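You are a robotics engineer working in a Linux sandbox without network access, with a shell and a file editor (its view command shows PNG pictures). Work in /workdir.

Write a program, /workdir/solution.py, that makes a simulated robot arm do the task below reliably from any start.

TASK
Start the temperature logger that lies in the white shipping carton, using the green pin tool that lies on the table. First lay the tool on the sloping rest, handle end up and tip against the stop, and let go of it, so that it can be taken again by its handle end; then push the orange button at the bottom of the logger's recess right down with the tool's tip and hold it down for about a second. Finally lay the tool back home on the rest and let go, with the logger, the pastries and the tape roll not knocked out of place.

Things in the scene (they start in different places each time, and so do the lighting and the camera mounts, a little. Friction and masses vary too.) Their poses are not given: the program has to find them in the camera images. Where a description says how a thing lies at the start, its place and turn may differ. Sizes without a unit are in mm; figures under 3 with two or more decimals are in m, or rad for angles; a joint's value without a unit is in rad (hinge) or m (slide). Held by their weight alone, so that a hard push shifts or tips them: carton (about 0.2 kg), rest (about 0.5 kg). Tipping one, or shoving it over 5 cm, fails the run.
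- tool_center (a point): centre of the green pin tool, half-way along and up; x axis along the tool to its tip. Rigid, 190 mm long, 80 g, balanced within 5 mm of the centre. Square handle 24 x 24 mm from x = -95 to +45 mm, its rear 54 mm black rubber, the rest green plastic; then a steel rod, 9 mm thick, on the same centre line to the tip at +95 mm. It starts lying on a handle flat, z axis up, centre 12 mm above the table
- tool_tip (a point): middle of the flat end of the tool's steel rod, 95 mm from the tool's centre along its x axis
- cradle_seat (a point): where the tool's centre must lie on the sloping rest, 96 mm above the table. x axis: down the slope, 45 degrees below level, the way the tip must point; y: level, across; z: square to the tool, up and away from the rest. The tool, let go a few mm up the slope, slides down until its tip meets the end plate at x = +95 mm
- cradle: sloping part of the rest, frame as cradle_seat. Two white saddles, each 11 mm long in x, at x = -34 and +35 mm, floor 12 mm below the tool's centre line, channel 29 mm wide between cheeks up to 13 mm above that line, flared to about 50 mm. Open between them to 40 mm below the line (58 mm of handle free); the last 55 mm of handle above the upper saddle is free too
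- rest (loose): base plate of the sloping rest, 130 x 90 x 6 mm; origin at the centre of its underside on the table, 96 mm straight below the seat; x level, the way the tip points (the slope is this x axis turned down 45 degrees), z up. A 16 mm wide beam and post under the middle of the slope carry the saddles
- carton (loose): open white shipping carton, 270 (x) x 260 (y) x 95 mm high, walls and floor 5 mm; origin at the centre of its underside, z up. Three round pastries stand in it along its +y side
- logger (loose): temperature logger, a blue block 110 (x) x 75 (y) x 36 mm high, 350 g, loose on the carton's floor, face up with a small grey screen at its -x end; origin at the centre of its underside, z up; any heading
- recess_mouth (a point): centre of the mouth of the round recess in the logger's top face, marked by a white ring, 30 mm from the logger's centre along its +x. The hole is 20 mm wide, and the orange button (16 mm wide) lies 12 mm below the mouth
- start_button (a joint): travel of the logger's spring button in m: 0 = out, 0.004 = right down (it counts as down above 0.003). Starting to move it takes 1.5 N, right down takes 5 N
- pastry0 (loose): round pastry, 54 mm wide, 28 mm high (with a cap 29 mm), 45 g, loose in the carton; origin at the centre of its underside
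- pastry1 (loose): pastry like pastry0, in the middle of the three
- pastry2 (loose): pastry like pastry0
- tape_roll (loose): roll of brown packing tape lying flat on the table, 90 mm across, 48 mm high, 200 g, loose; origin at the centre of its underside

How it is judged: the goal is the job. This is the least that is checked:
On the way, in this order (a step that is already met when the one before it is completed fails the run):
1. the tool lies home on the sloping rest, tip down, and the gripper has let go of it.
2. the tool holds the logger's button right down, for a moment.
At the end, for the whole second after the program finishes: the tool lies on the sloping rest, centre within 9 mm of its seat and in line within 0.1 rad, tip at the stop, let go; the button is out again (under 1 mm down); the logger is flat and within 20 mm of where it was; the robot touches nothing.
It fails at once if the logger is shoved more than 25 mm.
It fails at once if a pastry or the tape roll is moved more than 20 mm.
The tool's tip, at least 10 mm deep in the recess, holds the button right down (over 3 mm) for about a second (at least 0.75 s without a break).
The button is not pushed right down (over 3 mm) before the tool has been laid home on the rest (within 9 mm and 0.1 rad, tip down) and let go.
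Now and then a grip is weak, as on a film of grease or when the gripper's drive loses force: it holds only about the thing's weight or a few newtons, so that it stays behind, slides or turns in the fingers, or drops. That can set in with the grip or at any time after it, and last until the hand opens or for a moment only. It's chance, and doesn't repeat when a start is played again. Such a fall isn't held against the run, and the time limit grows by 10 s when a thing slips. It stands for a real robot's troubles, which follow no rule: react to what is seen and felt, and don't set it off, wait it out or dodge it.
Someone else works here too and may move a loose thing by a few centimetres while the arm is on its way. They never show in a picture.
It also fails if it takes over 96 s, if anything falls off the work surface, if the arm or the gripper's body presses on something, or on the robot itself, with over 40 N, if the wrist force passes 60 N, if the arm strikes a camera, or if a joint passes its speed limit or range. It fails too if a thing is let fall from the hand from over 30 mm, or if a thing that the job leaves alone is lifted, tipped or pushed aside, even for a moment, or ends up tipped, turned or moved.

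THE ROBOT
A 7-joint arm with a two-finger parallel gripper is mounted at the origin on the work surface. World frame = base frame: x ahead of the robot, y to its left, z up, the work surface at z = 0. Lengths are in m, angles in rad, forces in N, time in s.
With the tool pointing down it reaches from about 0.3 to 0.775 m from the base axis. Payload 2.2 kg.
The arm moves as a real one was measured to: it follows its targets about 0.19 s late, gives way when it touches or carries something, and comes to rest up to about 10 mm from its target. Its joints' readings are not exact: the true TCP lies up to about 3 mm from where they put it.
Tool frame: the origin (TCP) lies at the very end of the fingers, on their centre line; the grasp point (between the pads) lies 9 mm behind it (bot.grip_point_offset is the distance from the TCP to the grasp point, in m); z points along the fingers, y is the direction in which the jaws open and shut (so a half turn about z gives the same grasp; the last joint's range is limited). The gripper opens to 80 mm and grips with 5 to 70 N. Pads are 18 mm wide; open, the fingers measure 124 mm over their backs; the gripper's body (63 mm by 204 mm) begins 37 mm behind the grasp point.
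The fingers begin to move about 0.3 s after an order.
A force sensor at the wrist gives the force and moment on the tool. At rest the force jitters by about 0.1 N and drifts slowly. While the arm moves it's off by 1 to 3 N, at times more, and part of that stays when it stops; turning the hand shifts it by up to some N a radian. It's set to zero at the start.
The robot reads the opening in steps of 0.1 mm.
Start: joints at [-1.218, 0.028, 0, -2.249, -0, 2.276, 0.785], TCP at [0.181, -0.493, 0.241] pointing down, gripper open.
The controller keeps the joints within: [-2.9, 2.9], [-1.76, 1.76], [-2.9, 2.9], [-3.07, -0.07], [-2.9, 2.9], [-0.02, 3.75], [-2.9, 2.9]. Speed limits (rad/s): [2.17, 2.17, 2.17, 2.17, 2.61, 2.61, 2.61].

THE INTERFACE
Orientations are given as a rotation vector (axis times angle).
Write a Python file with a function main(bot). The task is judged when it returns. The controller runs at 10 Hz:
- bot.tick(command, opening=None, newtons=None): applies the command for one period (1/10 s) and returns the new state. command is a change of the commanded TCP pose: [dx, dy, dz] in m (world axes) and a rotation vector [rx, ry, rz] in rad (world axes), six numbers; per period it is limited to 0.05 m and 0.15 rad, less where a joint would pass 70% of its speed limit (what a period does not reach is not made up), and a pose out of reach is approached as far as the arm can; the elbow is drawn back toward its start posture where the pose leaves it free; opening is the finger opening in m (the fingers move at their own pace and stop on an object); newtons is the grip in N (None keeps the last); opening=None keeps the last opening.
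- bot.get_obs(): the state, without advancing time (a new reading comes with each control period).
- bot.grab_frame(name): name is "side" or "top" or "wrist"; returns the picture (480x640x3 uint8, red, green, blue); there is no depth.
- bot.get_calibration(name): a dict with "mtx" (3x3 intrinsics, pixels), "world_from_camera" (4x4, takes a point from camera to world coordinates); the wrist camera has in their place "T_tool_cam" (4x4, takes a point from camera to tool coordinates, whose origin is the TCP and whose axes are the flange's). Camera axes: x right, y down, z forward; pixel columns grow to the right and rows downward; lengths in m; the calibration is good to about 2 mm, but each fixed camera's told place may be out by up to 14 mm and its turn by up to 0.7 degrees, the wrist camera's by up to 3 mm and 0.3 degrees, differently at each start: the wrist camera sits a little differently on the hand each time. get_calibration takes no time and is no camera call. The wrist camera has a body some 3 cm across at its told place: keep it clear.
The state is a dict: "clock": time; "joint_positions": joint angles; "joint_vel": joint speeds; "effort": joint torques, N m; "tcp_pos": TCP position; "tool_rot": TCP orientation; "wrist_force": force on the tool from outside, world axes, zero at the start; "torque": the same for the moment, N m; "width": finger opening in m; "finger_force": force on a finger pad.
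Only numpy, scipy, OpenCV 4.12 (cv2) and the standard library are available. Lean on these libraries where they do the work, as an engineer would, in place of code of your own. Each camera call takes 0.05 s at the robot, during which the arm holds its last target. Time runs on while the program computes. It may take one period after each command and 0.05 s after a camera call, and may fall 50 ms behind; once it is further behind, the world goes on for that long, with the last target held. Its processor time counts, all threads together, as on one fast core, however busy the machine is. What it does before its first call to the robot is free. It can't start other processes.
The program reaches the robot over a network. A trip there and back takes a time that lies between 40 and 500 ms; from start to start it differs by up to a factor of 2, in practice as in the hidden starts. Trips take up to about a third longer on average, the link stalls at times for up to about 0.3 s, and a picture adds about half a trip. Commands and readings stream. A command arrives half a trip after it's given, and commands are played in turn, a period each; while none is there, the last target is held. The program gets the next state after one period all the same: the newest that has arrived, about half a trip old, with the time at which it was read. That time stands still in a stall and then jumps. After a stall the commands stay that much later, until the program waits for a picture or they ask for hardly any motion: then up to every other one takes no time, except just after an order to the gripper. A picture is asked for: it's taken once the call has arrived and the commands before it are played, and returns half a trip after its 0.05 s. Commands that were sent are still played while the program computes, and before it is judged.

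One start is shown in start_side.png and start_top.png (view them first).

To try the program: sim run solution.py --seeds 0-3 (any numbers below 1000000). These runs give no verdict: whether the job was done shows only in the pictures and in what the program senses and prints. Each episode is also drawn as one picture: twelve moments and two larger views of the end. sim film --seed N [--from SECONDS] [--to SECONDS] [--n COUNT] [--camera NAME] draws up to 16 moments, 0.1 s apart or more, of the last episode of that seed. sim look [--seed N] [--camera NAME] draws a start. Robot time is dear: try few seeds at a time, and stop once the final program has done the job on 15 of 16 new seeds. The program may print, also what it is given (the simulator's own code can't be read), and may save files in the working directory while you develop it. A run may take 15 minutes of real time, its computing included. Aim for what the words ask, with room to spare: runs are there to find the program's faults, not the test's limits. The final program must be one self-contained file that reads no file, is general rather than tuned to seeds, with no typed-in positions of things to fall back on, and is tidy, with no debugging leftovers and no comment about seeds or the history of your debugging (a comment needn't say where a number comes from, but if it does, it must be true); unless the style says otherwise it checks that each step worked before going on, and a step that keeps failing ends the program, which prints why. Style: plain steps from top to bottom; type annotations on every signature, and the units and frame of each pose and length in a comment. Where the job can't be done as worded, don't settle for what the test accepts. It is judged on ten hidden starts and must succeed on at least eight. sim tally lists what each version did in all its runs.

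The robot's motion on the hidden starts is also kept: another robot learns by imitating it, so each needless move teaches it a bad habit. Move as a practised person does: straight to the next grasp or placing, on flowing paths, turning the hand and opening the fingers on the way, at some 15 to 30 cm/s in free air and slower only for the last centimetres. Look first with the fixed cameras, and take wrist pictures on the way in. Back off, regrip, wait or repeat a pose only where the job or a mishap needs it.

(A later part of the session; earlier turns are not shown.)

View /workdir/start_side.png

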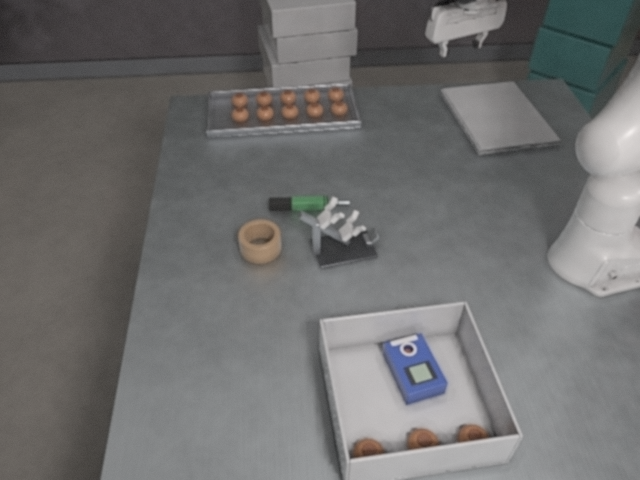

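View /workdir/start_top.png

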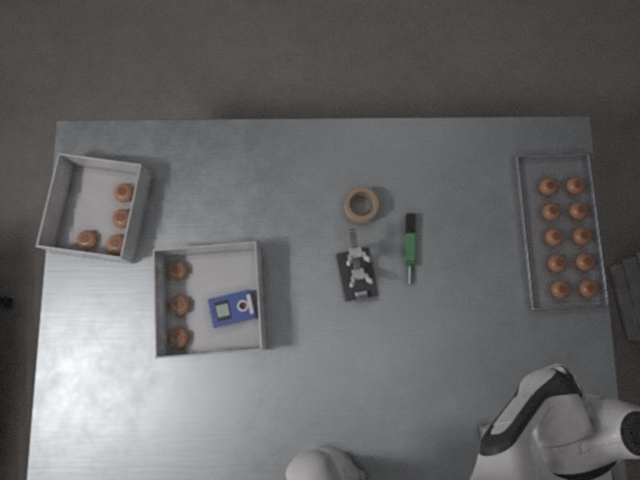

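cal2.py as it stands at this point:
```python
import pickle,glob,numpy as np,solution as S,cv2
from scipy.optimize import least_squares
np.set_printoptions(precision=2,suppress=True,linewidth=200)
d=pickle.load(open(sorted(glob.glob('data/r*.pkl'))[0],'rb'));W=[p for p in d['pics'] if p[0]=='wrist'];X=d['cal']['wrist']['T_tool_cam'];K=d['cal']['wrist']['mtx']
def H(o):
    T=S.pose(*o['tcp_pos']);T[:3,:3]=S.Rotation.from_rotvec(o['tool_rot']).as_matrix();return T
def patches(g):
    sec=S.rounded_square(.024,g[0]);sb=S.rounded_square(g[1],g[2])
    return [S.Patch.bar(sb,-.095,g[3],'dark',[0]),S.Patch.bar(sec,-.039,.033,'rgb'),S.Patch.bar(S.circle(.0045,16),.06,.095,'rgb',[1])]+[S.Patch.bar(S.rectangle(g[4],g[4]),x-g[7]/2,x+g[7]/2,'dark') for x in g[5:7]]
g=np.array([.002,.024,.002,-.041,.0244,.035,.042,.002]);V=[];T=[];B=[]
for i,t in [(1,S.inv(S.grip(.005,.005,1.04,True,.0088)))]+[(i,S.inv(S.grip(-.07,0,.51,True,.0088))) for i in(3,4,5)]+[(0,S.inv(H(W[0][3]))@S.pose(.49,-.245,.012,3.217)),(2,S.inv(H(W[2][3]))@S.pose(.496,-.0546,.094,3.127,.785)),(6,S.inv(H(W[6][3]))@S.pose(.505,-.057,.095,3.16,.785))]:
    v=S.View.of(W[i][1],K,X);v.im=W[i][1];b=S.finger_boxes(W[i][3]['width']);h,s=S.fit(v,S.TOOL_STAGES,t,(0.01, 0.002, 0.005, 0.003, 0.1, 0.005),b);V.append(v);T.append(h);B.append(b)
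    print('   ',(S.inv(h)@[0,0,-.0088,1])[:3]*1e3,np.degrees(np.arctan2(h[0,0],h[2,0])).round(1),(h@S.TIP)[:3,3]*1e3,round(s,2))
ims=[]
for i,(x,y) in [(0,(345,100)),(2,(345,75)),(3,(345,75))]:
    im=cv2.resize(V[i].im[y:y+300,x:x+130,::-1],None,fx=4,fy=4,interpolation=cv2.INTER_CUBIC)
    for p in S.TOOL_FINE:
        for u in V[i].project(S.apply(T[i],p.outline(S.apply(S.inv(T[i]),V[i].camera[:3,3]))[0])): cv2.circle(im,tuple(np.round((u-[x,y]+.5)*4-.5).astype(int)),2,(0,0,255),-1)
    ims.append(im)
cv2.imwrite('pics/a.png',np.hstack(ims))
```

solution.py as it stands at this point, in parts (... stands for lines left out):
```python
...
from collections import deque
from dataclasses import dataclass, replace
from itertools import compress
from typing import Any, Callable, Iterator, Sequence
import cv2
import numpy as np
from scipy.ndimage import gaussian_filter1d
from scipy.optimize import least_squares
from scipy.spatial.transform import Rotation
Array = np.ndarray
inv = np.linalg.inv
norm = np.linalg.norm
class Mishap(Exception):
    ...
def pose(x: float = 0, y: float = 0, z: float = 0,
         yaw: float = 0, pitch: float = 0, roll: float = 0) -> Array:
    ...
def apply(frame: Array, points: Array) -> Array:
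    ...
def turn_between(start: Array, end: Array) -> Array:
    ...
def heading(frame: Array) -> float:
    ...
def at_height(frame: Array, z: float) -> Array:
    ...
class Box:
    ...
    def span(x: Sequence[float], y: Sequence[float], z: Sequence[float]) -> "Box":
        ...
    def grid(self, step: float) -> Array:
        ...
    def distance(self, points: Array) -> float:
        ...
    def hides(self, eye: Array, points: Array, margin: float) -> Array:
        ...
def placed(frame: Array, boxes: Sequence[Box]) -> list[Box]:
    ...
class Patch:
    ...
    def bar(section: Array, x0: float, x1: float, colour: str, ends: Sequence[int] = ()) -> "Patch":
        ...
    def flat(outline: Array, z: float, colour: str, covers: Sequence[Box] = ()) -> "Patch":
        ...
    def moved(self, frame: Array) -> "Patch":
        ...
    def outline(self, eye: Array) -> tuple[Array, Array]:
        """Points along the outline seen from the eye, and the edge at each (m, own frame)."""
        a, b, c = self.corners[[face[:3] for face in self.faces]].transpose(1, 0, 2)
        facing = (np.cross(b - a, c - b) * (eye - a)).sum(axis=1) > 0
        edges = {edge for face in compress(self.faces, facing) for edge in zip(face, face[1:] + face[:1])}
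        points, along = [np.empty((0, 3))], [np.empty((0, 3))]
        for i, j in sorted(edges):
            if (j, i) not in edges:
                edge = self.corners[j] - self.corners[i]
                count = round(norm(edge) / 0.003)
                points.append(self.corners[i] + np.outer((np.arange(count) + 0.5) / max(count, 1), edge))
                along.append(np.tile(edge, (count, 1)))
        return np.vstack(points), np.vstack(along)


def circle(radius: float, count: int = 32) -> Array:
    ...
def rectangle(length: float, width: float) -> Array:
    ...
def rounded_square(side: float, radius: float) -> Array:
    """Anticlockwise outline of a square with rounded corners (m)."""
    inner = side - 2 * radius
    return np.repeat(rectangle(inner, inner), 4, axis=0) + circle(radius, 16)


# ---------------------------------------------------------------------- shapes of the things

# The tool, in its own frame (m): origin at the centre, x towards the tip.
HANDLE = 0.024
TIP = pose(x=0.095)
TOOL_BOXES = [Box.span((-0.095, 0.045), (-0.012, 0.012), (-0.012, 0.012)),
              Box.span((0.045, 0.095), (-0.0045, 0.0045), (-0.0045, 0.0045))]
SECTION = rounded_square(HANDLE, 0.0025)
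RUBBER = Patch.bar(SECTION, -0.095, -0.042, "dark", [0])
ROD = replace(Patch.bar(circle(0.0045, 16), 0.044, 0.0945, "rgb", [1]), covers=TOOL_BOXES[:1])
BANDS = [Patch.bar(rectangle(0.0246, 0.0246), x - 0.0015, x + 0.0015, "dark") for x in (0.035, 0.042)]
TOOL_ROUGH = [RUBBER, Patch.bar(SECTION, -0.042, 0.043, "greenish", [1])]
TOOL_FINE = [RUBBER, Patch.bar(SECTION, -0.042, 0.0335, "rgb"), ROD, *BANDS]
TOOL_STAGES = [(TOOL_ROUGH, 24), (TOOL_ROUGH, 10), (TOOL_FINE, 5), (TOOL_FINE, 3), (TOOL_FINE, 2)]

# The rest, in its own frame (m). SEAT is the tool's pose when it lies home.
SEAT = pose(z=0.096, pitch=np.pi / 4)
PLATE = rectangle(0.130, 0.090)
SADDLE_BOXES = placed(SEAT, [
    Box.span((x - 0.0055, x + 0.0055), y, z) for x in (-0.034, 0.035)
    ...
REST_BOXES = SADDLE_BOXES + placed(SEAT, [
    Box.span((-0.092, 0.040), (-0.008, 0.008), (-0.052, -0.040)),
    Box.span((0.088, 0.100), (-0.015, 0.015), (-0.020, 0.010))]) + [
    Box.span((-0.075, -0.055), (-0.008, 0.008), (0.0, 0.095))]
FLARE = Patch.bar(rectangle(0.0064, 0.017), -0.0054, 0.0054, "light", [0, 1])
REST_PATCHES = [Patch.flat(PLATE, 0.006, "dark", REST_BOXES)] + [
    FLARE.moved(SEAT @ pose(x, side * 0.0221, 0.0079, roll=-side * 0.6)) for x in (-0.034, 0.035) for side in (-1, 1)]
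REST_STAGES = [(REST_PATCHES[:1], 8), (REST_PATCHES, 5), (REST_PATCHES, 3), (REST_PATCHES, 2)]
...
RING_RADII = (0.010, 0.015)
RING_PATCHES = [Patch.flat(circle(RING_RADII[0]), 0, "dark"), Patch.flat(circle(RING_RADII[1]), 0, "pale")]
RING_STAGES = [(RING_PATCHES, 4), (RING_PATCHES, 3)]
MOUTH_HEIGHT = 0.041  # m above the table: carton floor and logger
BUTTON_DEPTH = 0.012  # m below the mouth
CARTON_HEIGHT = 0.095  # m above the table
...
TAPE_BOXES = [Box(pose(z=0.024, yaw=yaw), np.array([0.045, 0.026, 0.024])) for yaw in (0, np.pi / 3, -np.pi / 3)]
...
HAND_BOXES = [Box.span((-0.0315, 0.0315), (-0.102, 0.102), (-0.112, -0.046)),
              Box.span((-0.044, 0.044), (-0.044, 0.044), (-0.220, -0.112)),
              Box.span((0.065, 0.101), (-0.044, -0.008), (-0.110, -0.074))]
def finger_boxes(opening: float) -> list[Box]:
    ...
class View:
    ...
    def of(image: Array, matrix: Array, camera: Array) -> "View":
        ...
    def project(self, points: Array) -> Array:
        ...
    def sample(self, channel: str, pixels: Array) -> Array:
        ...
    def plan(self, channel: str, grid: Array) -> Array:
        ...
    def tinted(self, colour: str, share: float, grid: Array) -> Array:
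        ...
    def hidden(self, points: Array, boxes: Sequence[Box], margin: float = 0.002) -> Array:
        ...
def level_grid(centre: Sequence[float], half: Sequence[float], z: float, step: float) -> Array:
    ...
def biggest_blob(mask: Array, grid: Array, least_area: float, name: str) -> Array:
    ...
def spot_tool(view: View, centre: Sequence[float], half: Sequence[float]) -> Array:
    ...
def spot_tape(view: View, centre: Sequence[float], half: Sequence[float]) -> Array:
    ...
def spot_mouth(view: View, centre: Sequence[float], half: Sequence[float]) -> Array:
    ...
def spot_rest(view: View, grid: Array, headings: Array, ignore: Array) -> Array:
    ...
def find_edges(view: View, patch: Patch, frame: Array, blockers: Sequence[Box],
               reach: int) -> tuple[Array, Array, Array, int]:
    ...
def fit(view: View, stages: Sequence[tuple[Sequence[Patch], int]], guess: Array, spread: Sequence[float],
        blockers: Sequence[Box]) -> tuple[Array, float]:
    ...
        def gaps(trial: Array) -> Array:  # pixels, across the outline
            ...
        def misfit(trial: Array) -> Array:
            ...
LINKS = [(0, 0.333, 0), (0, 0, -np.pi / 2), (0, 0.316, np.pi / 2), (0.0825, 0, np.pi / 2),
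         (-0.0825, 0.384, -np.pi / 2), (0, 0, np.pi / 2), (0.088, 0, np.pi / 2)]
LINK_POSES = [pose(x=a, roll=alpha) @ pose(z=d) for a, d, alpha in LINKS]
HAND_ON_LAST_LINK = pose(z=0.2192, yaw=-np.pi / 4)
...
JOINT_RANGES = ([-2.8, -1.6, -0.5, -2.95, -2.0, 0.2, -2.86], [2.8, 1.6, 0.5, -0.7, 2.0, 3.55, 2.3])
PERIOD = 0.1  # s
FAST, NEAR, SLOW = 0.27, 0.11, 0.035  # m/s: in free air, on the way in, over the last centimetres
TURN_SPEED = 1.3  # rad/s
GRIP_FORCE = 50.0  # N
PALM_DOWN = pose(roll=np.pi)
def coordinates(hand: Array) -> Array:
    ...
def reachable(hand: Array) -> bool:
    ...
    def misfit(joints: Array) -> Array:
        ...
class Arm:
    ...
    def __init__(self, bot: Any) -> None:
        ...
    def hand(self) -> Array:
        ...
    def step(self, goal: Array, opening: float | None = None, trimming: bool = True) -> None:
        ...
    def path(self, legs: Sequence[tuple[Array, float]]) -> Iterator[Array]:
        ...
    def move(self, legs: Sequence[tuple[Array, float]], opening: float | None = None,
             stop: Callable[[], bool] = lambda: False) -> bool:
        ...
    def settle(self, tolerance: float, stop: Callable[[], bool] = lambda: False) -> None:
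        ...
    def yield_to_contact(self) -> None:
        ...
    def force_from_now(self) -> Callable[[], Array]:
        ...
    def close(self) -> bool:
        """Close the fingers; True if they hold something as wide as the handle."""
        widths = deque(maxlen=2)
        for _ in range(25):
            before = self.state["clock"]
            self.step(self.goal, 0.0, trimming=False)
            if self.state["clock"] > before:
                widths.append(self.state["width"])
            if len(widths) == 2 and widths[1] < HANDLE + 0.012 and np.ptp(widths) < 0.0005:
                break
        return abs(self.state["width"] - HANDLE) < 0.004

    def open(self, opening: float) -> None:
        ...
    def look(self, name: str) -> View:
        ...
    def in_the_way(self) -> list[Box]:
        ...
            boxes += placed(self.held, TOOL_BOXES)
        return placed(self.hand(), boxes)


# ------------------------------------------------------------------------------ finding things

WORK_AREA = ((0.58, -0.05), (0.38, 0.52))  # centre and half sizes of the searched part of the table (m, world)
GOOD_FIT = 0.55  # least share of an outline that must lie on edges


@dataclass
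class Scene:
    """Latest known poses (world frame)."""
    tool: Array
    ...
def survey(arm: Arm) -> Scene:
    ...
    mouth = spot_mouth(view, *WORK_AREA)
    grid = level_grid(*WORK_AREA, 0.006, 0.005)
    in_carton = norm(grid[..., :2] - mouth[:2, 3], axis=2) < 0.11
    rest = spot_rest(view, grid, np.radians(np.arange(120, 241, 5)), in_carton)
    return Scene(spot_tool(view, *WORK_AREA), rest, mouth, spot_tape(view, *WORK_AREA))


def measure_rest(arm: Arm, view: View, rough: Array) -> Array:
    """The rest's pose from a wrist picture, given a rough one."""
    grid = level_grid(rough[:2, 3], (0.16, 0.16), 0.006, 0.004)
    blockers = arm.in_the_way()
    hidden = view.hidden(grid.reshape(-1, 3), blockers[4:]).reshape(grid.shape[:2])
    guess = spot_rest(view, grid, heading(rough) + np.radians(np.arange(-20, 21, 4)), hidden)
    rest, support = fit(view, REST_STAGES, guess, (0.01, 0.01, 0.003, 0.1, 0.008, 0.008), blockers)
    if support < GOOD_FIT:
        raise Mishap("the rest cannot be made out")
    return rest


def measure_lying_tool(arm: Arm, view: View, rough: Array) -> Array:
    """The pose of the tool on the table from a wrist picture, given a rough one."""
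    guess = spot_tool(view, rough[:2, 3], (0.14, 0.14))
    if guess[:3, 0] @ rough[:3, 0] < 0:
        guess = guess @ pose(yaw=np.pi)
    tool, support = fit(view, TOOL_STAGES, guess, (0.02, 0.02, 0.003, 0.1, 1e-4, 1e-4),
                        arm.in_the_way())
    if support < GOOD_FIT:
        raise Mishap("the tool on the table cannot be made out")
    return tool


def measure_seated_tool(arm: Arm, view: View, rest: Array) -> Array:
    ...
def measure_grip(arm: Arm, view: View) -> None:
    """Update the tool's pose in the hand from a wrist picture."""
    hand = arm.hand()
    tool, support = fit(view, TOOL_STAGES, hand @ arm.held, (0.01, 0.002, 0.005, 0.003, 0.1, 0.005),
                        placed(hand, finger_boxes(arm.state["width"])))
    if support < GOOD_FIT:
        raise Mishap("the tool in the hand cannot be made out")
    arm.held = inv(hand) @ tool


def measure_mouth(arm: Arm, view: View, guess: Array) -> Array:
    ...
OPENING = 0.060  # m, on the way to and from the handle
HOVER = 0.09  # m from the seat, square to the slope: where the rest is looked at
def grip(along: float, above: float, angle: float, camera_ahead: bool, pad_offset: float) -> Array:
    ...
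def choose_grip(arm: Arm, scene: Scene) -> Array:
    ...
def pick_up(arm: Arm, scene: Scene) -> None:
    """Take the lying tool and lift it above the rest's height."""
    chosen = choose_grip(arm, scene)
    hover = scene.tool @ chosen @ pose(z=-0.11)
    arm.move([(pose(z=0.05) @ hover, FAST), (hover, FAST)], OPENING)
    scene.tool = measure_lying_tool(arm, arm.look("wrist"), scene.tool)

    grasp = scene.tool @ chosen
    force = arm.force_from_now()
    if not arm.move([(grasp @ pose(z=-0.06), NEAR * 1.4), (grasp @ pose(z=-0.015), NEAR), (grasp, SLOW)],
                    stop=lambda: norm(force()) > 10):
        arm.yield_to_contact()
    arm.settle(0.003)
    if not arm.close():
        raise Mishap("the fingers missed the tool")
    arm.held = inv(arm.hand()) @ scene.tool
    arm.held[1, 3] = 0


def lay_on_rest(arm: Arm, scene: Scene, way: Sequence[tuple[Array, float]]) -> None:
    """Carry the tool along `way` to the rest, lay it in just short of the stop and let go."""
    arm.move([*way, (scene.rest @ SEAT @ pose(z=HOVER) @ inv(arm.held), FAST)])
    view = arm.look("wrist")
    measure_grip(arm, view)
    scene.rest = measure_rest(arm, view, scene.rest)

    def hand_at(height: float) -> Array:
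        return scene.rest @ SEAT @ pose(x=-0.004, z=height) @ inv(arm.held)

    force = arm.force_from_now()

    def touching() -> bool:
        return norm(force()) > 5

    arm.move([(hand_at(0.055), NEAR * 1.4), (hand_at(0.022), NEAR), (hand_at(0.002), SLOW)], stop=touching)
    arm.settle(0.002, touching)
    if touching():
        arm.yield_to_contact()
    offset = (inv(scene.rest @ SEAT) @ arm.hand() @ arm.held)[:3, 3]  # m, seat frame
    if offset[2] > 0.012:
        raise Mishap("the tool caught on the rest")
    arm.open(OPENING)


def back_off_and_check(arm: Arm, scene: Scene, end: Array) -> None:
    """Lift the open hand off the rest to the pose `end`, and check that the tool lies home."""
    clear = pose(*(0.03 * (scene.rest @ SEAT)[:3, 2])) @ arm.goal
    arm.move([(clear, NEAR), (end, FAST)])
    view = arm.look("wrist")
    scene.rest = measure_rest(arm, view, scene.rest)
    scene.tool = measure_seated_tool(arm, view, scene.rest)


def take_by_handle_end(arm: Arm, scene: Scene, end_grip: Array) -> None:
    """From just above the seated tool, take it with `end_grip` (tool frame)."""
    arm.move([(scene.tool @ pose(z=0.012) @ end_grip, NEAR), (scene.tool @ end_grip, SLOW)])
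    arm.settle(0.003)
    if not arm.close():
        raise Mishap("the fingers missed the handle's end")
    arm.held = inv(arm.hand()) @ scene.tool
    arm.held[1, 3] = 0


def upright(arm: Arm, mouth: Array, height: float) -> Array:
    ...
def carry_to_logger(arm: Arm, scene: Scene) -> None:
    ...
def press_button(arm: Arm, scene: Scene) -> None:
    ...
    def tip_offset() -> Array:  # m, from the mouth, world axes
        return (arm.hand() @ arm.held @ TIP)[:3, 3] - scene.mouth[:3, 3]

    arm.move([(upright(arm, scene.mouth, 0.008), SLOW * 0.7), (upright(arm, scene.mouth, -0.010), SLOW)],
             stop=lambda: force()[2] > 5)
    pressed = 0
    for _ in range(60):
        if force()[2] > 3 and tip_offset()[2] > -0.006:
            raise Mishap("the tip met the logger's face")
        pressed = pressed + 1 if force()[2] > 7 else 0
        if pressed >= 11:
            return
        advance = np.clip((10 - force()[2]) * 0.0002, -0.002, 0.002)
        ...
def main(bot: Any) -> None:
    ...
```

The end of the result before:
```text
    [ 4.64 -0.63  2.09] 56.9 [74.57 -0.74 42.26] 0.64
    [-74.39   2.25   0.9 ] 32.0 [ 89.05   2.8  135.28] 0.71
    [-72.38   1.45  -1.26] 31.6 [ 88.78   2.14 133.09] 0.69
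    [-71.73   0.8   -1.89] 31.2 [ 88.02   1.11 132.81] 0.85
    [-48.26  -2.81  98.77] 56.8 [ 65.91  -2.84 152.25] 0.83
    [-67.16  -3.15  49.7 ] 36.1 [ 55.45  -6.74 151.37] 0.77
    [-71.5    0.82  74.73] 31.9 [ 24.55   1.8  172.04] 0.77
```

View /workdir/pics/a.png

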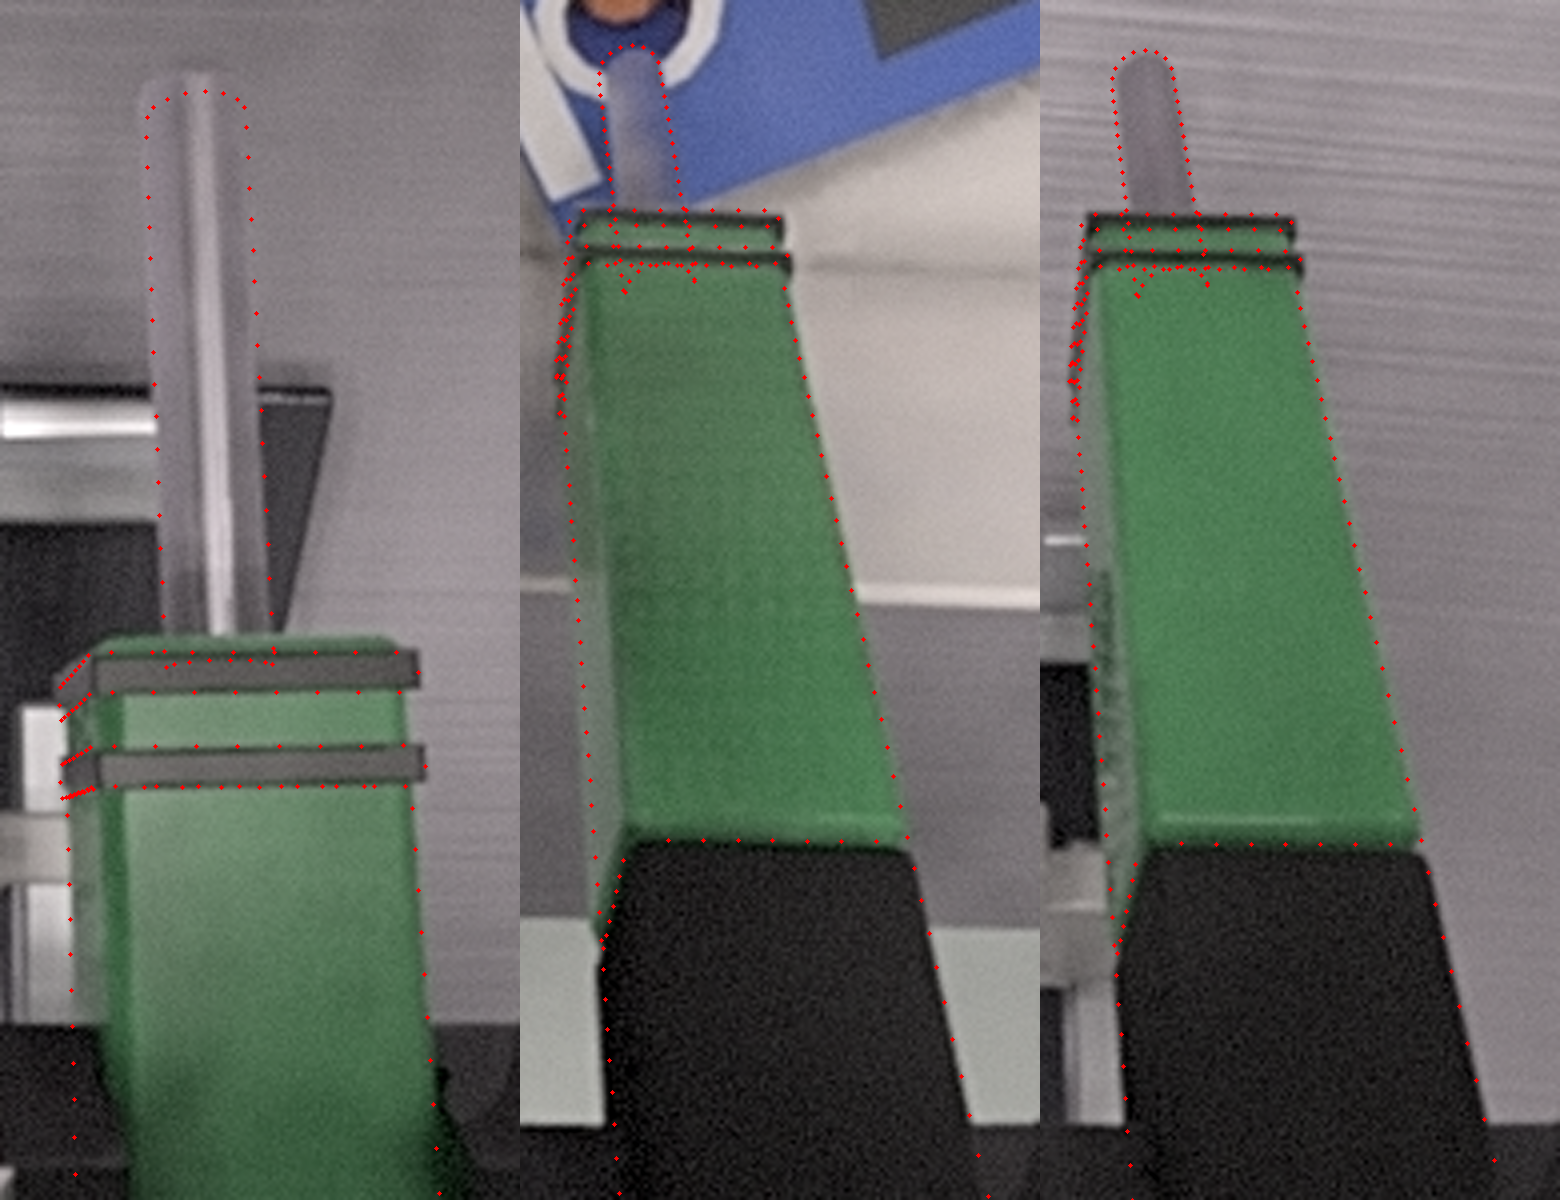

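```bash
cd /workdir; python3 - <<'E'
s=open('solution.py').read()
s=s.replace("""        points, along = [np.empty""","""        sight = (self.corners - eye) / norm(self.corners - eye, axis=1, keepdims=True)
        points, along = [np.empty""")
s=s.replace("count = round(norm(edge) / 0.003)","count = round(norm(sight[j] - sight[i]) / 0.009)  # one point per 0.009 rad")
open('solution.py','w').write(s)
E
cat > cal4.py <<'E'
exec(open('cal2.py').read().split('def patches')[0])
def patches(g):
    sec=S.rounded_square(g[0],g[1]);sb=S.rounded_square(g[2],g[3])
    return [S.Patch.bar(sb,-.095,g[6],'dark',[0]),S.Patch.bar(sec,-.042,.0335,'rgb'),S.ROD]+[S.Patch.bar(S.rectangle(g[4],g[4]),x-.0015,x+.0015,'dark') for x in (.035+g[5],.042+g[5])]
g0=np.array([.024,.002,.024,.002,.0246,0,-.042]);g=g0.copy();V=[];T=[];B=[]
SP=(0.01, 0.002, 0.005, 0.01, 0.1, 0.01)
for i,t in [(1,S.inv(S.grip(.005,.005,1.04,True,.0088)))]+[(i,S.inv(S.grip(-.07,0,.51,True,.0088))) for i in(3,4,5)]+[(0,S.inv(H(W[0][3]))@S.pose(.49,-.245,.012,3.217)),(2,S.inv(H(W[2][3]))@S.pose(.496,-.0546,.094,3.127,.785)),(6,S.inv(H(W[6][3]))@S.pose(.505,-.057,.095,3.16,.785))]:
    v=S.View.of(W[i][1],K,X);v.im=W[i][1];b=S.finger_boxes(W[i][3]['width']);h,s=S.fit(v,S.TOOL_STAGES,t,SP,b);V.append(v);T.append(h);B.append(b)
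    print('   ',(S.inv(h)@[0,0,-.0088,1])[:3]*1e3,np.degrees(np.arctan2(h[0,0],h[2,0])).round(1),(h@S.TIP)[:3,3]*1e3,np.degrees(h[1,[0,2]]),round(s,2))
n=len(g)
for reach in (5,4,3,3,3,2,2):
    P=patches(g);M=[]
    for v,t,b in zip(V,T,B):
        m=[]
        for k,p in enumerate(P):
            q,u,nn,_=S.find_edges(v,p,t,b,reach)
            w=np.zeros((len(q),len(p.corners)));E=sorted({e for f in p.faces for e in zip(f,f[1:]+f[:1])})
            A=p.corners[[e[0] for e in E]];D=p.corners[[e[1] for e in E]]-A
            for j,x in enumerate(q):
                a=np.clip(((x-A)*D).sum(1)/(D*D).sum(1),0,1);e=np.linalg.norm(A+a[:,None]*D-x,axis=1).argmin();w[j,E[e][0]]=1-a[e];w[j,E[e][1]]=a[e]
            m.append((k,w,u,nn))
        M.append(m)
    def res(x):
        P=patches(x[:n]);r=[(x[:n]-g0)/.0005]
        for i,(v,t,m) in enumerate(zip(V,T,M)):
            c=x[n+6*i:n+6+6*i];t=t@S.pose(*c)
            r+=[np.arcsinh(((v.project(S.apply(t,w@P[k].corners))-u)*nn).sum(1)/.7)*.5 for k,w,u,nn in m]+[[t[1,2]/.01]]
        return np.concatenate(r)
    r=least_squares(res,np.r_[g,np.zeros(6*len(V))],x_scale=1e-3,max_nfev=15);g=r.x[:n];T=[t@S.pose(*r.x[n+6*i:n+6+6*i]) for i,t in enumerate(T)]
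    print(g*1e3,np.median(abs(r.fun)))
for h in T:print('   ',(S.inv(h)@[0,0,-.0088,1])[:3]*1e3,np.degrees(np.arctan2(h[0,0],h[2,0])).round(1),(h@S.TIP)[:3,3]*1e3,np.degrees(h[1,[0,2]]))
exec('ims=[]'+open('cal2.py').read().split('ims=[]')[1].replace('S.TOOL_FINE','patches(g)'))
E
python3 cal4.py
```

View /workdir/pics/a.png

```text
    [ 4.47 -0.39  2.18] 58.1 [75.73 -1.59 40.82] [-0.77 -0.07] 0.78
    [-72.29   0.41  -3.66] 30.3 [ 87.47   3.2  133.81] [0.94 0.48] 0.77
    [-70.97   0.33  -3.65] 30.8 [ 88.11   2.76 131.87] [0.83 0.47] 0.8
    [-71.23   0.45  -2.7 ] 31.0 [ 87.86   1.2  132.33] [0.25 0.33] 0.85
    [-49.27  -2.9   98.12] 56.2 [ 65.29  -2.62 153.  ] [0.58 0.7 ] 0.9
    [-66.74  -2.45  53.06] 37.6 [ 56.62  -7.29 151.58] [-1.72 -0.02] 0.83
    [-70.92   1.33  77.42] 33.0 [ 25.3    1.44 172.54] [0.28 0.52] 0.82
[ 24.31   2.84  23.77   1.8   24.43  -0.06 -41.93] 0.25713799434553886
[ 24.36   2.94  23.76   1.81  24.45  -0.06 -41.95] 0.2452202630528695
[ 24.35   2.91  23.75   1.78  24.44  -0.06 -41.93] 0.24020737529171182
[ 24.37   2.94  23.76   1.78  24.45  -0.06 -41.92] 0.23744902058438452
[ 24.36   2.93  23.76   1.77  24.46  -0.06 -41.92] 0.2376991242017826
[ 24.33   2.9   23.74   1.77  24.44  -0.06 -41.92] 0.23456956012041696
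[ 24.31   2.88  23.74   1.8   24.42  -0.06 -41.93] 0.2330194315836722
    [ 4.17 -0.01  3.39] 59.7 [76.67 -2.01 39.98] [-1.26 -0.04]
    [-72.46   0.18  -3.74] 30.2 [ 87.42   3.31 134.04] [1.05 1.04]
    [-70.9    0.16  -3.7 ] 30.8 [ 88.2    2.79 131.73] [0.89 0.79]
    [-71.35   0.47  -2.4 ] 31.2 [ 88.13   1.09 132.31] [0.21 0.64]
    [-49.72  -3.77  97.76] 55.9 [ 65.11  -2.59 153.28] [0.61 0.22]
    [-66.68  -2.57  53.14] 37.7 [ 56.81  -7.41 151.48] [-1.76 -0.15]
    [-70.83   0.61  76.97] 32.9 [ 25.4    1.34 172.25] [0.27 0.05]
```

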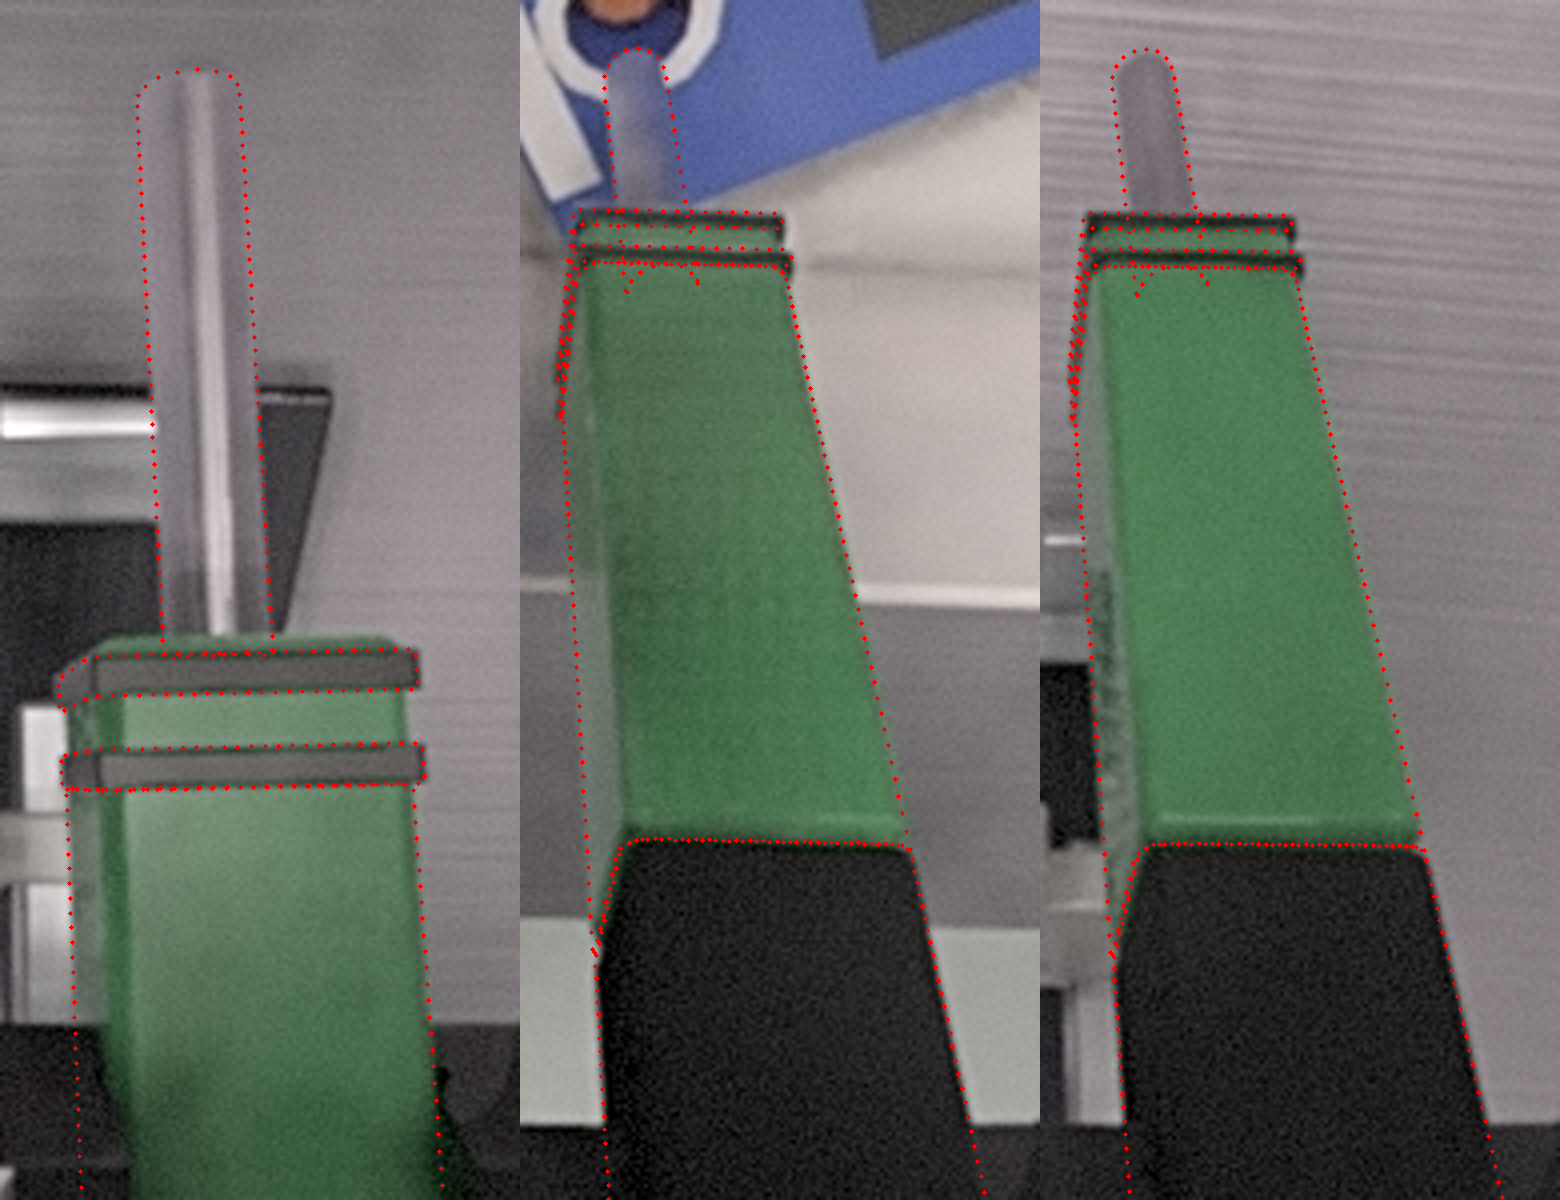

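```bash
cd /workdir; python3 - <<'E'
s=open('solution.py').read()
s=s.replace("rounded_square(HANDLE, 0.0025)","rounded_square(HANDLE, 0.0023)").replace("rectangle(0.0246, 0.0246)","rectangle(0.0244, 0.0244)")
s=s.replace("(0.01, 0.002, 0.005, 0.003, 0.1, 0.005)","(0.01, 0.002, 0.005, 0.015, 0.1, 0.01)")
s=s.replace("(0.02, 0.02, 0.003, 0.1, 1e-4, 1e-4)","(0.02, 0.02, 0.002, 0.1, 0.005, 0.005)")
s=s.replace("""        advance = np.clip((10 - force()[2]) * 0.0002, -0.002, 0.002)""","""        advance = np.clip((9 - force()[2]) * 0.00035, -0.003, 0.003)""")
s=s.replace("""force()[2] > 7 else 0
        if pressed >= 11:
            return""","""force()[2] > 6.5 else 0
        if pressed >= 9:
            arm.yield_to_contact()
            return""")
s=s.replace("""        for _ in range(25):
            before = self.state["clock"]
            self.step(self.goal, 0.0, trimming=False)""","""        for count in range(25):
            before = self.state["clock"]
            self.step(self.goal, 0.0, trimming=count < 5)""")
s=s.replace("    arm.settle(0.003)\n","")
s=s.replace("""    scene.rest = measure_rest(arm, view, scene.rest)
    scene.tool = measure_seated""","""    scene.rest = measure_rest(arm, view, scene.rest, placed(scene.rest @ SEAT, TOOL_BOXES))
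    scene.tool = measure_seated""")
s=s.replace("def measure_rest(arm: Arm, view: View, rough: Array) -> Array:","def measure_rest(arm: Arm, view: View, rough: Array, also: Sequence[Box] = ()) -> Array:").replace("    blockers = arm.in_the_way()\n","    blockers = [*arm.in_the_way(), *also]\n")
s=s.replace("GOOD_FIT = 0.55","GOOD_FIT = 0.45")
open('solution.py','w').write(s)
E
sim run dev.py --seeds 0-3
```

```text
seed 0: ran (33.72 s, 0.66 s of it while the program computed)
  peaks (forces smoothed over 0.04 s; joint_speed as a share of its limit): {'wrist_N': 10.34, 'joint_speed': 0.73}
  printed:
    0.1 pick_up
    0.1 choose_grip
       fit tool pos [ 624.  -243.4   10.9] ypr [-155.4    0.1    0. ] d [-0.1  0.8 -1.1] [0.1 0.1 0. ] sup 0.75
      7.5 close err [ 3.8 -1.6 -1.1] [0.1 0.  0. ] F [ 0.4 -0.4 -1.1] w 0.023738000000000002 ff 49.9 q [-0.53  1.08  0.37 -1.22 -0.67  1.76 -2.76]
    7.5 lay_on_rest
    10.0 measure_grip
       fit tool pos [ 421.7 -170.   147.5] ypr [-176.8   38.4    0.9] d [-0.6  0.   2.7] [-0.   0.2  0.1] sup 0.87
       held [12.8 -0.  -4.1] 59.8 tip [73.1  0.  37.7]
       fit rest pos [ 445.1 -170.7    0.5] ypr [-176.9   -0.2    0.4] d [-3.   1.9  0.5] [-0.9 -0.2  0.4] sup 0.96
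      12.6 settle err [-1.6  0.  -1.5] [0.1 0.5 0.2] F [ 0.3 -0.  -0.2] w 0.023738000000000002 ff 49.9 q [-1.06  0.26  0.59 -2.63 -0.26  3.08 -2.65]
      13.1 open err [-2.3  0.4  0.2] [-0.2  0.1  1.2] F [ 0.4 -0.6  0.4] w 0.033033 ff 0.0 q [-1.03  0.26  0.57 -2.63 -0.24  3.08 -2.65]
    13.1 back_off_and_check
       fit rest pos [ 451.9 -173.4   -2.9] ypr [-178.3   -0.4    0.9] d [-2.7 -1.4 -2.9] [ 2.6 -0.4  0.9] sup 0.84
       fit tool pos [ 450.4 -173.9   94.2] ypr [-177.3   44.2    1.1] d [0.7 2.  2.3] [ 0.1 -0.4 -0.2] sup 0.92
    14.6 take_by_handle_end
      16.6 close err [-1.3  1.3  2.7] [ 1.  -1.   0.4] F [-0.1 -0.4  0.9] w 0.023452 ff 49.7 q [-0.54  0.37  0.25 -2.07 -0.25  2.13 -2.51]
    16.6 carry_to_logger
    19.6 measure_grip
       fit tool pos [510.4 217.3 228.6] ypr [-144.5   88.9   36.5] d [-2.2 -1.2  1.6] [-0.4 -0.8  0.3] sup 0.83
       held [-59.2   0.4  -8. ] 29.8 tip [ 83.5   2.5 129.8]
       fit ring pos [536.9 216.6  40.5] ypr [-0.  0. -0.] d [ 1.   0.5 -0.5] [-0.  0. -0.] sup 0.95
    21.1 measure_grip
       fit tool pos [538.2 219.7 151.8] ypr [135.   89.5 -44.9] d [ 0.  -0.  -0.1] [-0.1  0.1  0.2] sup 0.88
       held [-59.2   0.4  -8.1] 29.7 tip [ 83.4   2.6 130. ]
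       fit ring pos [534.4 217.2  40.3] ypr [0. 0. 0.] d [ 1.   1.7 -0.7] [0. 0. 0.] sup 0.96
    21.1 press_button
    24.3 lay_on_rest
    27.6 measure_grip
       fit tool pos [ 379.  -167.   157.6] ypr [-179.    43.2   -1.3] d [ 0.5 -0.2 -0.7] [-0.  -0.3  0.2] sup 0.85
       held [-59.8   0.5  -7. ] 30.0 tip [ 83.5   2.8 130.5]
       fit rest pos [ 451.2 -177.6   -1.2] ypr [-177.3    0.2    0. ] d [ 0.6  0.2 -1.2] [1.  0.2 0. ] sup 0.63
      30.1 settle err [-0.4  0.1 -3.1] [-0.6  0.6  0.5] F [-0.7 -0.7  1.2] w 0.023452 ff 49.7 q [-0.17  0.33 -0.15 -2.1  -0.06  2.19 -2.68]
      30.9 open err [-4.1 -2.6  4. ] [-0.9  0.5  0.2] F [ 0.2 -0.7  0.1] w 0.036751 ff 0.0 q [-0.19  0.35 -0.12 -2.09 -0.06  2.2  -2.68]
    30.9 back_off_and_check
       fit rest pos [ 460.9 -179.3    0.2] ypr [-174.1   -0.2    0.5] d [-1.9 -2.   0.2] [-0.8 -0.2  0.5] sup 0.75
       fit tool pos [ 466.6 -175.2  101.8] ypr [-172.7   44.7    1.2] d [-8.  -2.6  0. ] [ 0.6 -0.  -0.1] sup 0.35
      !! 32.3 back_off_and_check: the tool does not lie home on the rest
    Traceback (most recent call last):
      File "/workdir/dev.py", line 30, in main
        try: S.main(bot)
             ~~~~~~^^^^^
      File "/workdir/solution.py", line 796, in main
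        back_off_and_check(arm, scene, scene.rest @ SEAT @ pose(z=0.08) @ end_grip)
        ~~~~~~~~~~~~~~~~~~^^^^^^^^^^^^^^^^^^^^^^^^^^^^^^^^^^^^^^^^^^^^^^^^^^^^^^^^^
      File "/workdir/dev.py", line 14, in g
        try: r=f(*a,**k)
               ~^^^^^^^^
      File "/workdir/solution.py", line 729, in back_off_and_check
        scene.tool = measure_seated_tool(arm, view, scene.rest)
                     ~~~~~~~~~~~~~~~~~~~^^^^^^^^^^^^^^^^^^^^^^^
      File "/workdir/solution.py", line 622, in measure_seated_tool
        raise Mishap("the tool does not lie home on the rest")
    solution.Mishap: the tool does not lie home on the rest
    /workdir/data/r1799218159.5.pkl
seed 1: ran (10.65 s, 0.28 s of it while the program computed)
  peaks (forces smoothed over 0.04 s; joint_speed as a share of its limit): {'wrist_N': 2.5, 'joint_speed': 0.69}
  printed:
    0.1 pick_up
    0.1 choose_grip
       fit tool pos [ 570.  -339.7    9.3] ypr [97.2  0.  -0. ] d [ 0.2  0.2 -2.7] [-0.2  0.  -0. ] sup 0.71
      6.3 close err [-1.7  1.9  3. ] [-0.1  0.2  0.2] F [-0.7  0.6  0.7] w 0.023738000000000002 ff 50.3 q [-0.75  0.94  0.2  -1.47  0.12  2.16 -1.6 ]
    6.3 lay_on_rest
    9.2 measure_grip
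       fit tool pos [ 378.5 -122.8  165.5] ypr [-177.9   41.4    0.3] d [-6.2  0.3 -2.3] [ 0.7  3.4 -0.1] sup 0.32
      !! 9.2 measure_grip: the tool in the hand cannot be made out
      !! 9.2 lay_on_rest: the tool in the hand cannot be made out
    Traceback (most recent call last):
      File "/workdir/dev.py", line 30, in main
        try: S.main(bot)
             ~~~~~~^^^^^
      File "/workdir/solution.py", line 789, in main
        lay_on_rest(arm, scene, [(pose(z=0.03) @ arm.goal, NEAR * 1.4), (at_height(arm.goal, 0.17), FAST)])
        ~~~~~~~~~~~^^^^^^^^^^^^^^^^^^^^^^^^^^^^^^^^^^^^^^^^^^^^^^^^^^^^^^^^^^^^^^^^^^^^^^^^^^^^^^^^^^^^^^^^
      File "/workdir/dev.py", line 14, in g
        try: r=f(*a,**k)
               ~^^^^^^^^
      File "/workdir/solution.py", line 702, in lay_on_rest
        measure_grip(arm, view)
        ~~~~~~~~~~~~^^^^^^^^^^^
      File "/workdir/dev.py", line 14, in g
        try: r=f(*a,**k)
               ~^^^^^^^^
      File "/workdir/solution.py", line 632, in measure_grip
        raise Mishap("the tool in the hand cannot be made out")
    solution.Mishap: the tool in the hand cannot be made out
    /workdir/data/r1799218147.7.pkl
seed 2: ran (32.42 s, 0.68 s of it while the program computed)
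  peaks (forces smoothed over 0.04 s; joint_speed as a share of its limit): {'wrist_N': 8.95, 'joint_speed': 0.7}; upsets: ['pin_tool was moved 19 mm at 3.2 s']
  printed:
    0.2 pick_up
    0.2 choose_grip
       fit tool pos [ 534.3 -243.1    8.2] ypr [168.2   0.1  -0. ] d [ 0.6 -1.1 -3.8] [-1.3  0.1 -0. ] sup 0.8
      7.3 close err [4.  0.7 0.3] [ 0.1 -0.1  0.1] F [-0.1 -0.2  0.2] w 0.023881 ff 48.9 q [-0.43  0.86  0.03 -1.57 -0.13  1.91 -2.48]
    7.3 lay_on_rest
    9.5 measure_grip
       fit tool pos [541.7 -85.  157.5] ypr [-173.9   49.     0.2] d [-0.4  0.2  4. ] [ 1.4  4.7 -0. ] sup 0.82
       held [14.1 -0.6 -5.8] 55.2 tip [69.7 -2.6 41.4]
       fit rest pos [601.6 -85.    2.5] ypr [-173.1   -0.2   -0. ] d [ 0.4 -0.1  2.5] [-2.1 -0.2 -0. ] sup 0.87
      12.0 settle err [ 0.9 -0.1 -0.3] [-0.  -0.5 -0. ] F [-0.2 -0.1 -0.4] w 0.023881 ff 48.9 q [-0.24  0.46  0.09 -2.14  0.05  2.76 -2.66]
      12.6 open err [-1.   0.2  0.4] [ 0.1 -0.4 -0.1] F [ 0.2 -0.4 -0.3] w 0.039611 ff 0.0 q [-0.23  0.47  0.08 -2.14  0.05  2.76 -2.66]
    12.6 back_off_and_check
       fit rest pos [605.1 -88.5  -4.1] ypr [-173.5   -0.4    0.7] d [ 0.4 -0.5 -4.1] [-0.4 -0.4  0.7] sup 0.74
       fit tool pos [603.4 -88.3  93.3] ypr [-171.7   44.     0.7] d [0.8 0.7 2.6] [ 0.9 -0.5 -1.1] sup 0.86
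    14.0 take_by_handle_end
      16.1 close err [-2.9  0.7  0.4] [ 0.5 -0.1 -0.1] F [-0.2  0.2  0.9] w 0.023452 ff 49.5 q [-0.09  0.72 -0.02 -1.46 -0.08  1.9  -2.56]
    16.1 carry_to_logger
    18.9 measure_grip
       fit tool pos [498.1 211.1 222.5] ypr [173.9  86.5  -5.2] d [-0.2 -1.2  2. ] [-0.9 -1.7  0.4] sup 0.87
       held [-64.1  -0.3  -6.6] 31.6 tip [ 88.9   3.3 132.1]
       fit ring pos [516.2 207.1  40.3] ypr [-0.  0. -0.] d [-1.7  0.1 -0.7] [-0.  0. -0.] sup 0.94
    20.5 measure_grip
       fit tool pos [516.1 205.1 153.6] ypr [129.7  89.4 -49.8] d [ 0.4 -0.2 -0.5] [ 0.1 -0.1  0.3] sup 0.83
       held [-64.5  -0.1  -5.9] 31.7 tip [ 88.9   3.4 132.6]
       fit ring pos [516.4 209.1  40.2] ypr [ 0.  0. -0.] d [-0.3 -1.  -0.8] [ 0.  0. -0.] sup 0.94
    20.5 press_button
    23.6 lay_on_rest
    26.3 measure_grip
       fit tool pos [539.9 -94.2 150.1] ypr [-170.9   44.2    2.6] d [-1.1  0.7  0.4] [ 0.5 -0.5  0.1] sup 0.82
       held [-63.5  -0.3  -5.9] 32.2 tip [ 89.4   1.9 131. ]
       fit rest pos [606.7 -88.1   0.5] ypr [-174.1   -0.2    0.3] d [-1.6 -0.3  0.5] [-0.6 -0.2  0.3] sup 0.87
      28.9 settle err [ 1.7 -2.5  0. ] [-0.7 -0.8  0.6] F [ 0.1 -0.4 -0.6] w 0.023452 ff 49.8 q [-0.03  0.68 -0.1  -1.5   0.02  1.95 -2.59]
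      29.6 open err [-1.5 -1.6  1.4] [ 0.1 -0.1  0. ] F [-0.5 -0.2  0.1] w 0.039182 ff 0.0 q [-0.04  0.69 -0.09 -1.5  -0.01  1.96 -2.58]
    29.6 back_off_and_check
       fit rest pos [609.1 -86.8  -2.7] ypr [-172.2   -0.5    0.7] d [-2.6 -0.9 -2.7] [-2.  -0.5  0.7] sup 0.75
       fit tool pos [609.  -85.9  92.1] ypr [-174.6   44.5   -1.7] d [ 1.4  0.1 -0.3] [-2.2 -0.  -0.4] sup 0.89
    /workdir/data/r1799218161.3.pkl
seed 3: ran (10.75 s, 0.16 s of it while the program computed)
  peaks (forces smoothed over 0.04 s; joint_speed as a share of its limit): {'wrist_N': 2.83, 'joint_speed': 0.73}; upsets: ['pin_tool was moved 25 mm at 2.4 s']
  printed:
    0.1 pick_up
    0.1 choose_grip
       fit tool pos [ 603.1 -263.5   10.8] ypr [169.    0.1   0. ] d [ 0.8 -0.8 -1.2] [0.3 0.1 0. ] sup 0.9
      7.1 close err [ 1.8 -1.8 -5.3] [ 0.4 -0.1  0.7] F [-0.1 -0.3  2.4] w 0.023595 ff 49.7 q [-0.43  0.94  0.04 -1.4  -0.11  1.99 -2.48]
    7.1 lay_on_rest
    9.4 measure_grip
       fit tool pos [ 506.3 -101.3  154. ] ypr [174.2  42.8  -1.4] d [-4.4 -0.   1.3] [0.4 2.2 0.1] sup 0.34
      !! 9.4 measure_grip: the tool in the hand cannot be made out
      !! 9.4 lay_on_rest: the tool in the hand cannot be made out
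    Traceback (most recent call last):
      File "/workdir/dev.py", line 30, in main
        try: S.main(bot)
             ~~~~~~^^^^^
      File "/workdir/solution.py", line 789, in main
        lay_on_rest(arm, scene, [(pose(z=0.03) @ arm.goal, NEAR * 1.4), (at_height(arm.goal, 0.17), FAST)])
        ~~~~~~~~~~~^^^^^^^^^^^^^^^^^^^^^^^^^^^^^^^^^^^^^^^^^^^^^^^^^^^^^^^^^^^^^^^^^^^^^^^^^^^^^^^^^^^^^^^^
      File "/workdir/dev.py", line 14, in g
        try: r=f(*a,**k)
               ~^^^^^^^^
      File "/workdir/solution.py", line 702, in lay_on_rest
        measure_grip(arm, view)
        ~~~~~~~~~~~~^^^^^^^^^^^
      File "/workdir/dev.py", line 14, in g
        try: r=f(*a,**k)
               ~^^^^^^^^
      File "/workdir/solution.py", line 632, in measure_grip
        raise Mishap("the tool in the hand cannot be made out")
    solution.Mishap: the tool in the hand cannot be made out
    /workdir/data/r1799218148.1.pkl
seed 0 drawn, picture: /workdir/pics/film_18_0.png
seed 1 drawn, picture: /workdir/pics/film_18_1.png
seed 2 drawn, picture: /workdir/pics/film_18_2.png
seed 3 drawn, picture: /workdir/pics/film_18_3.png
4 run
```

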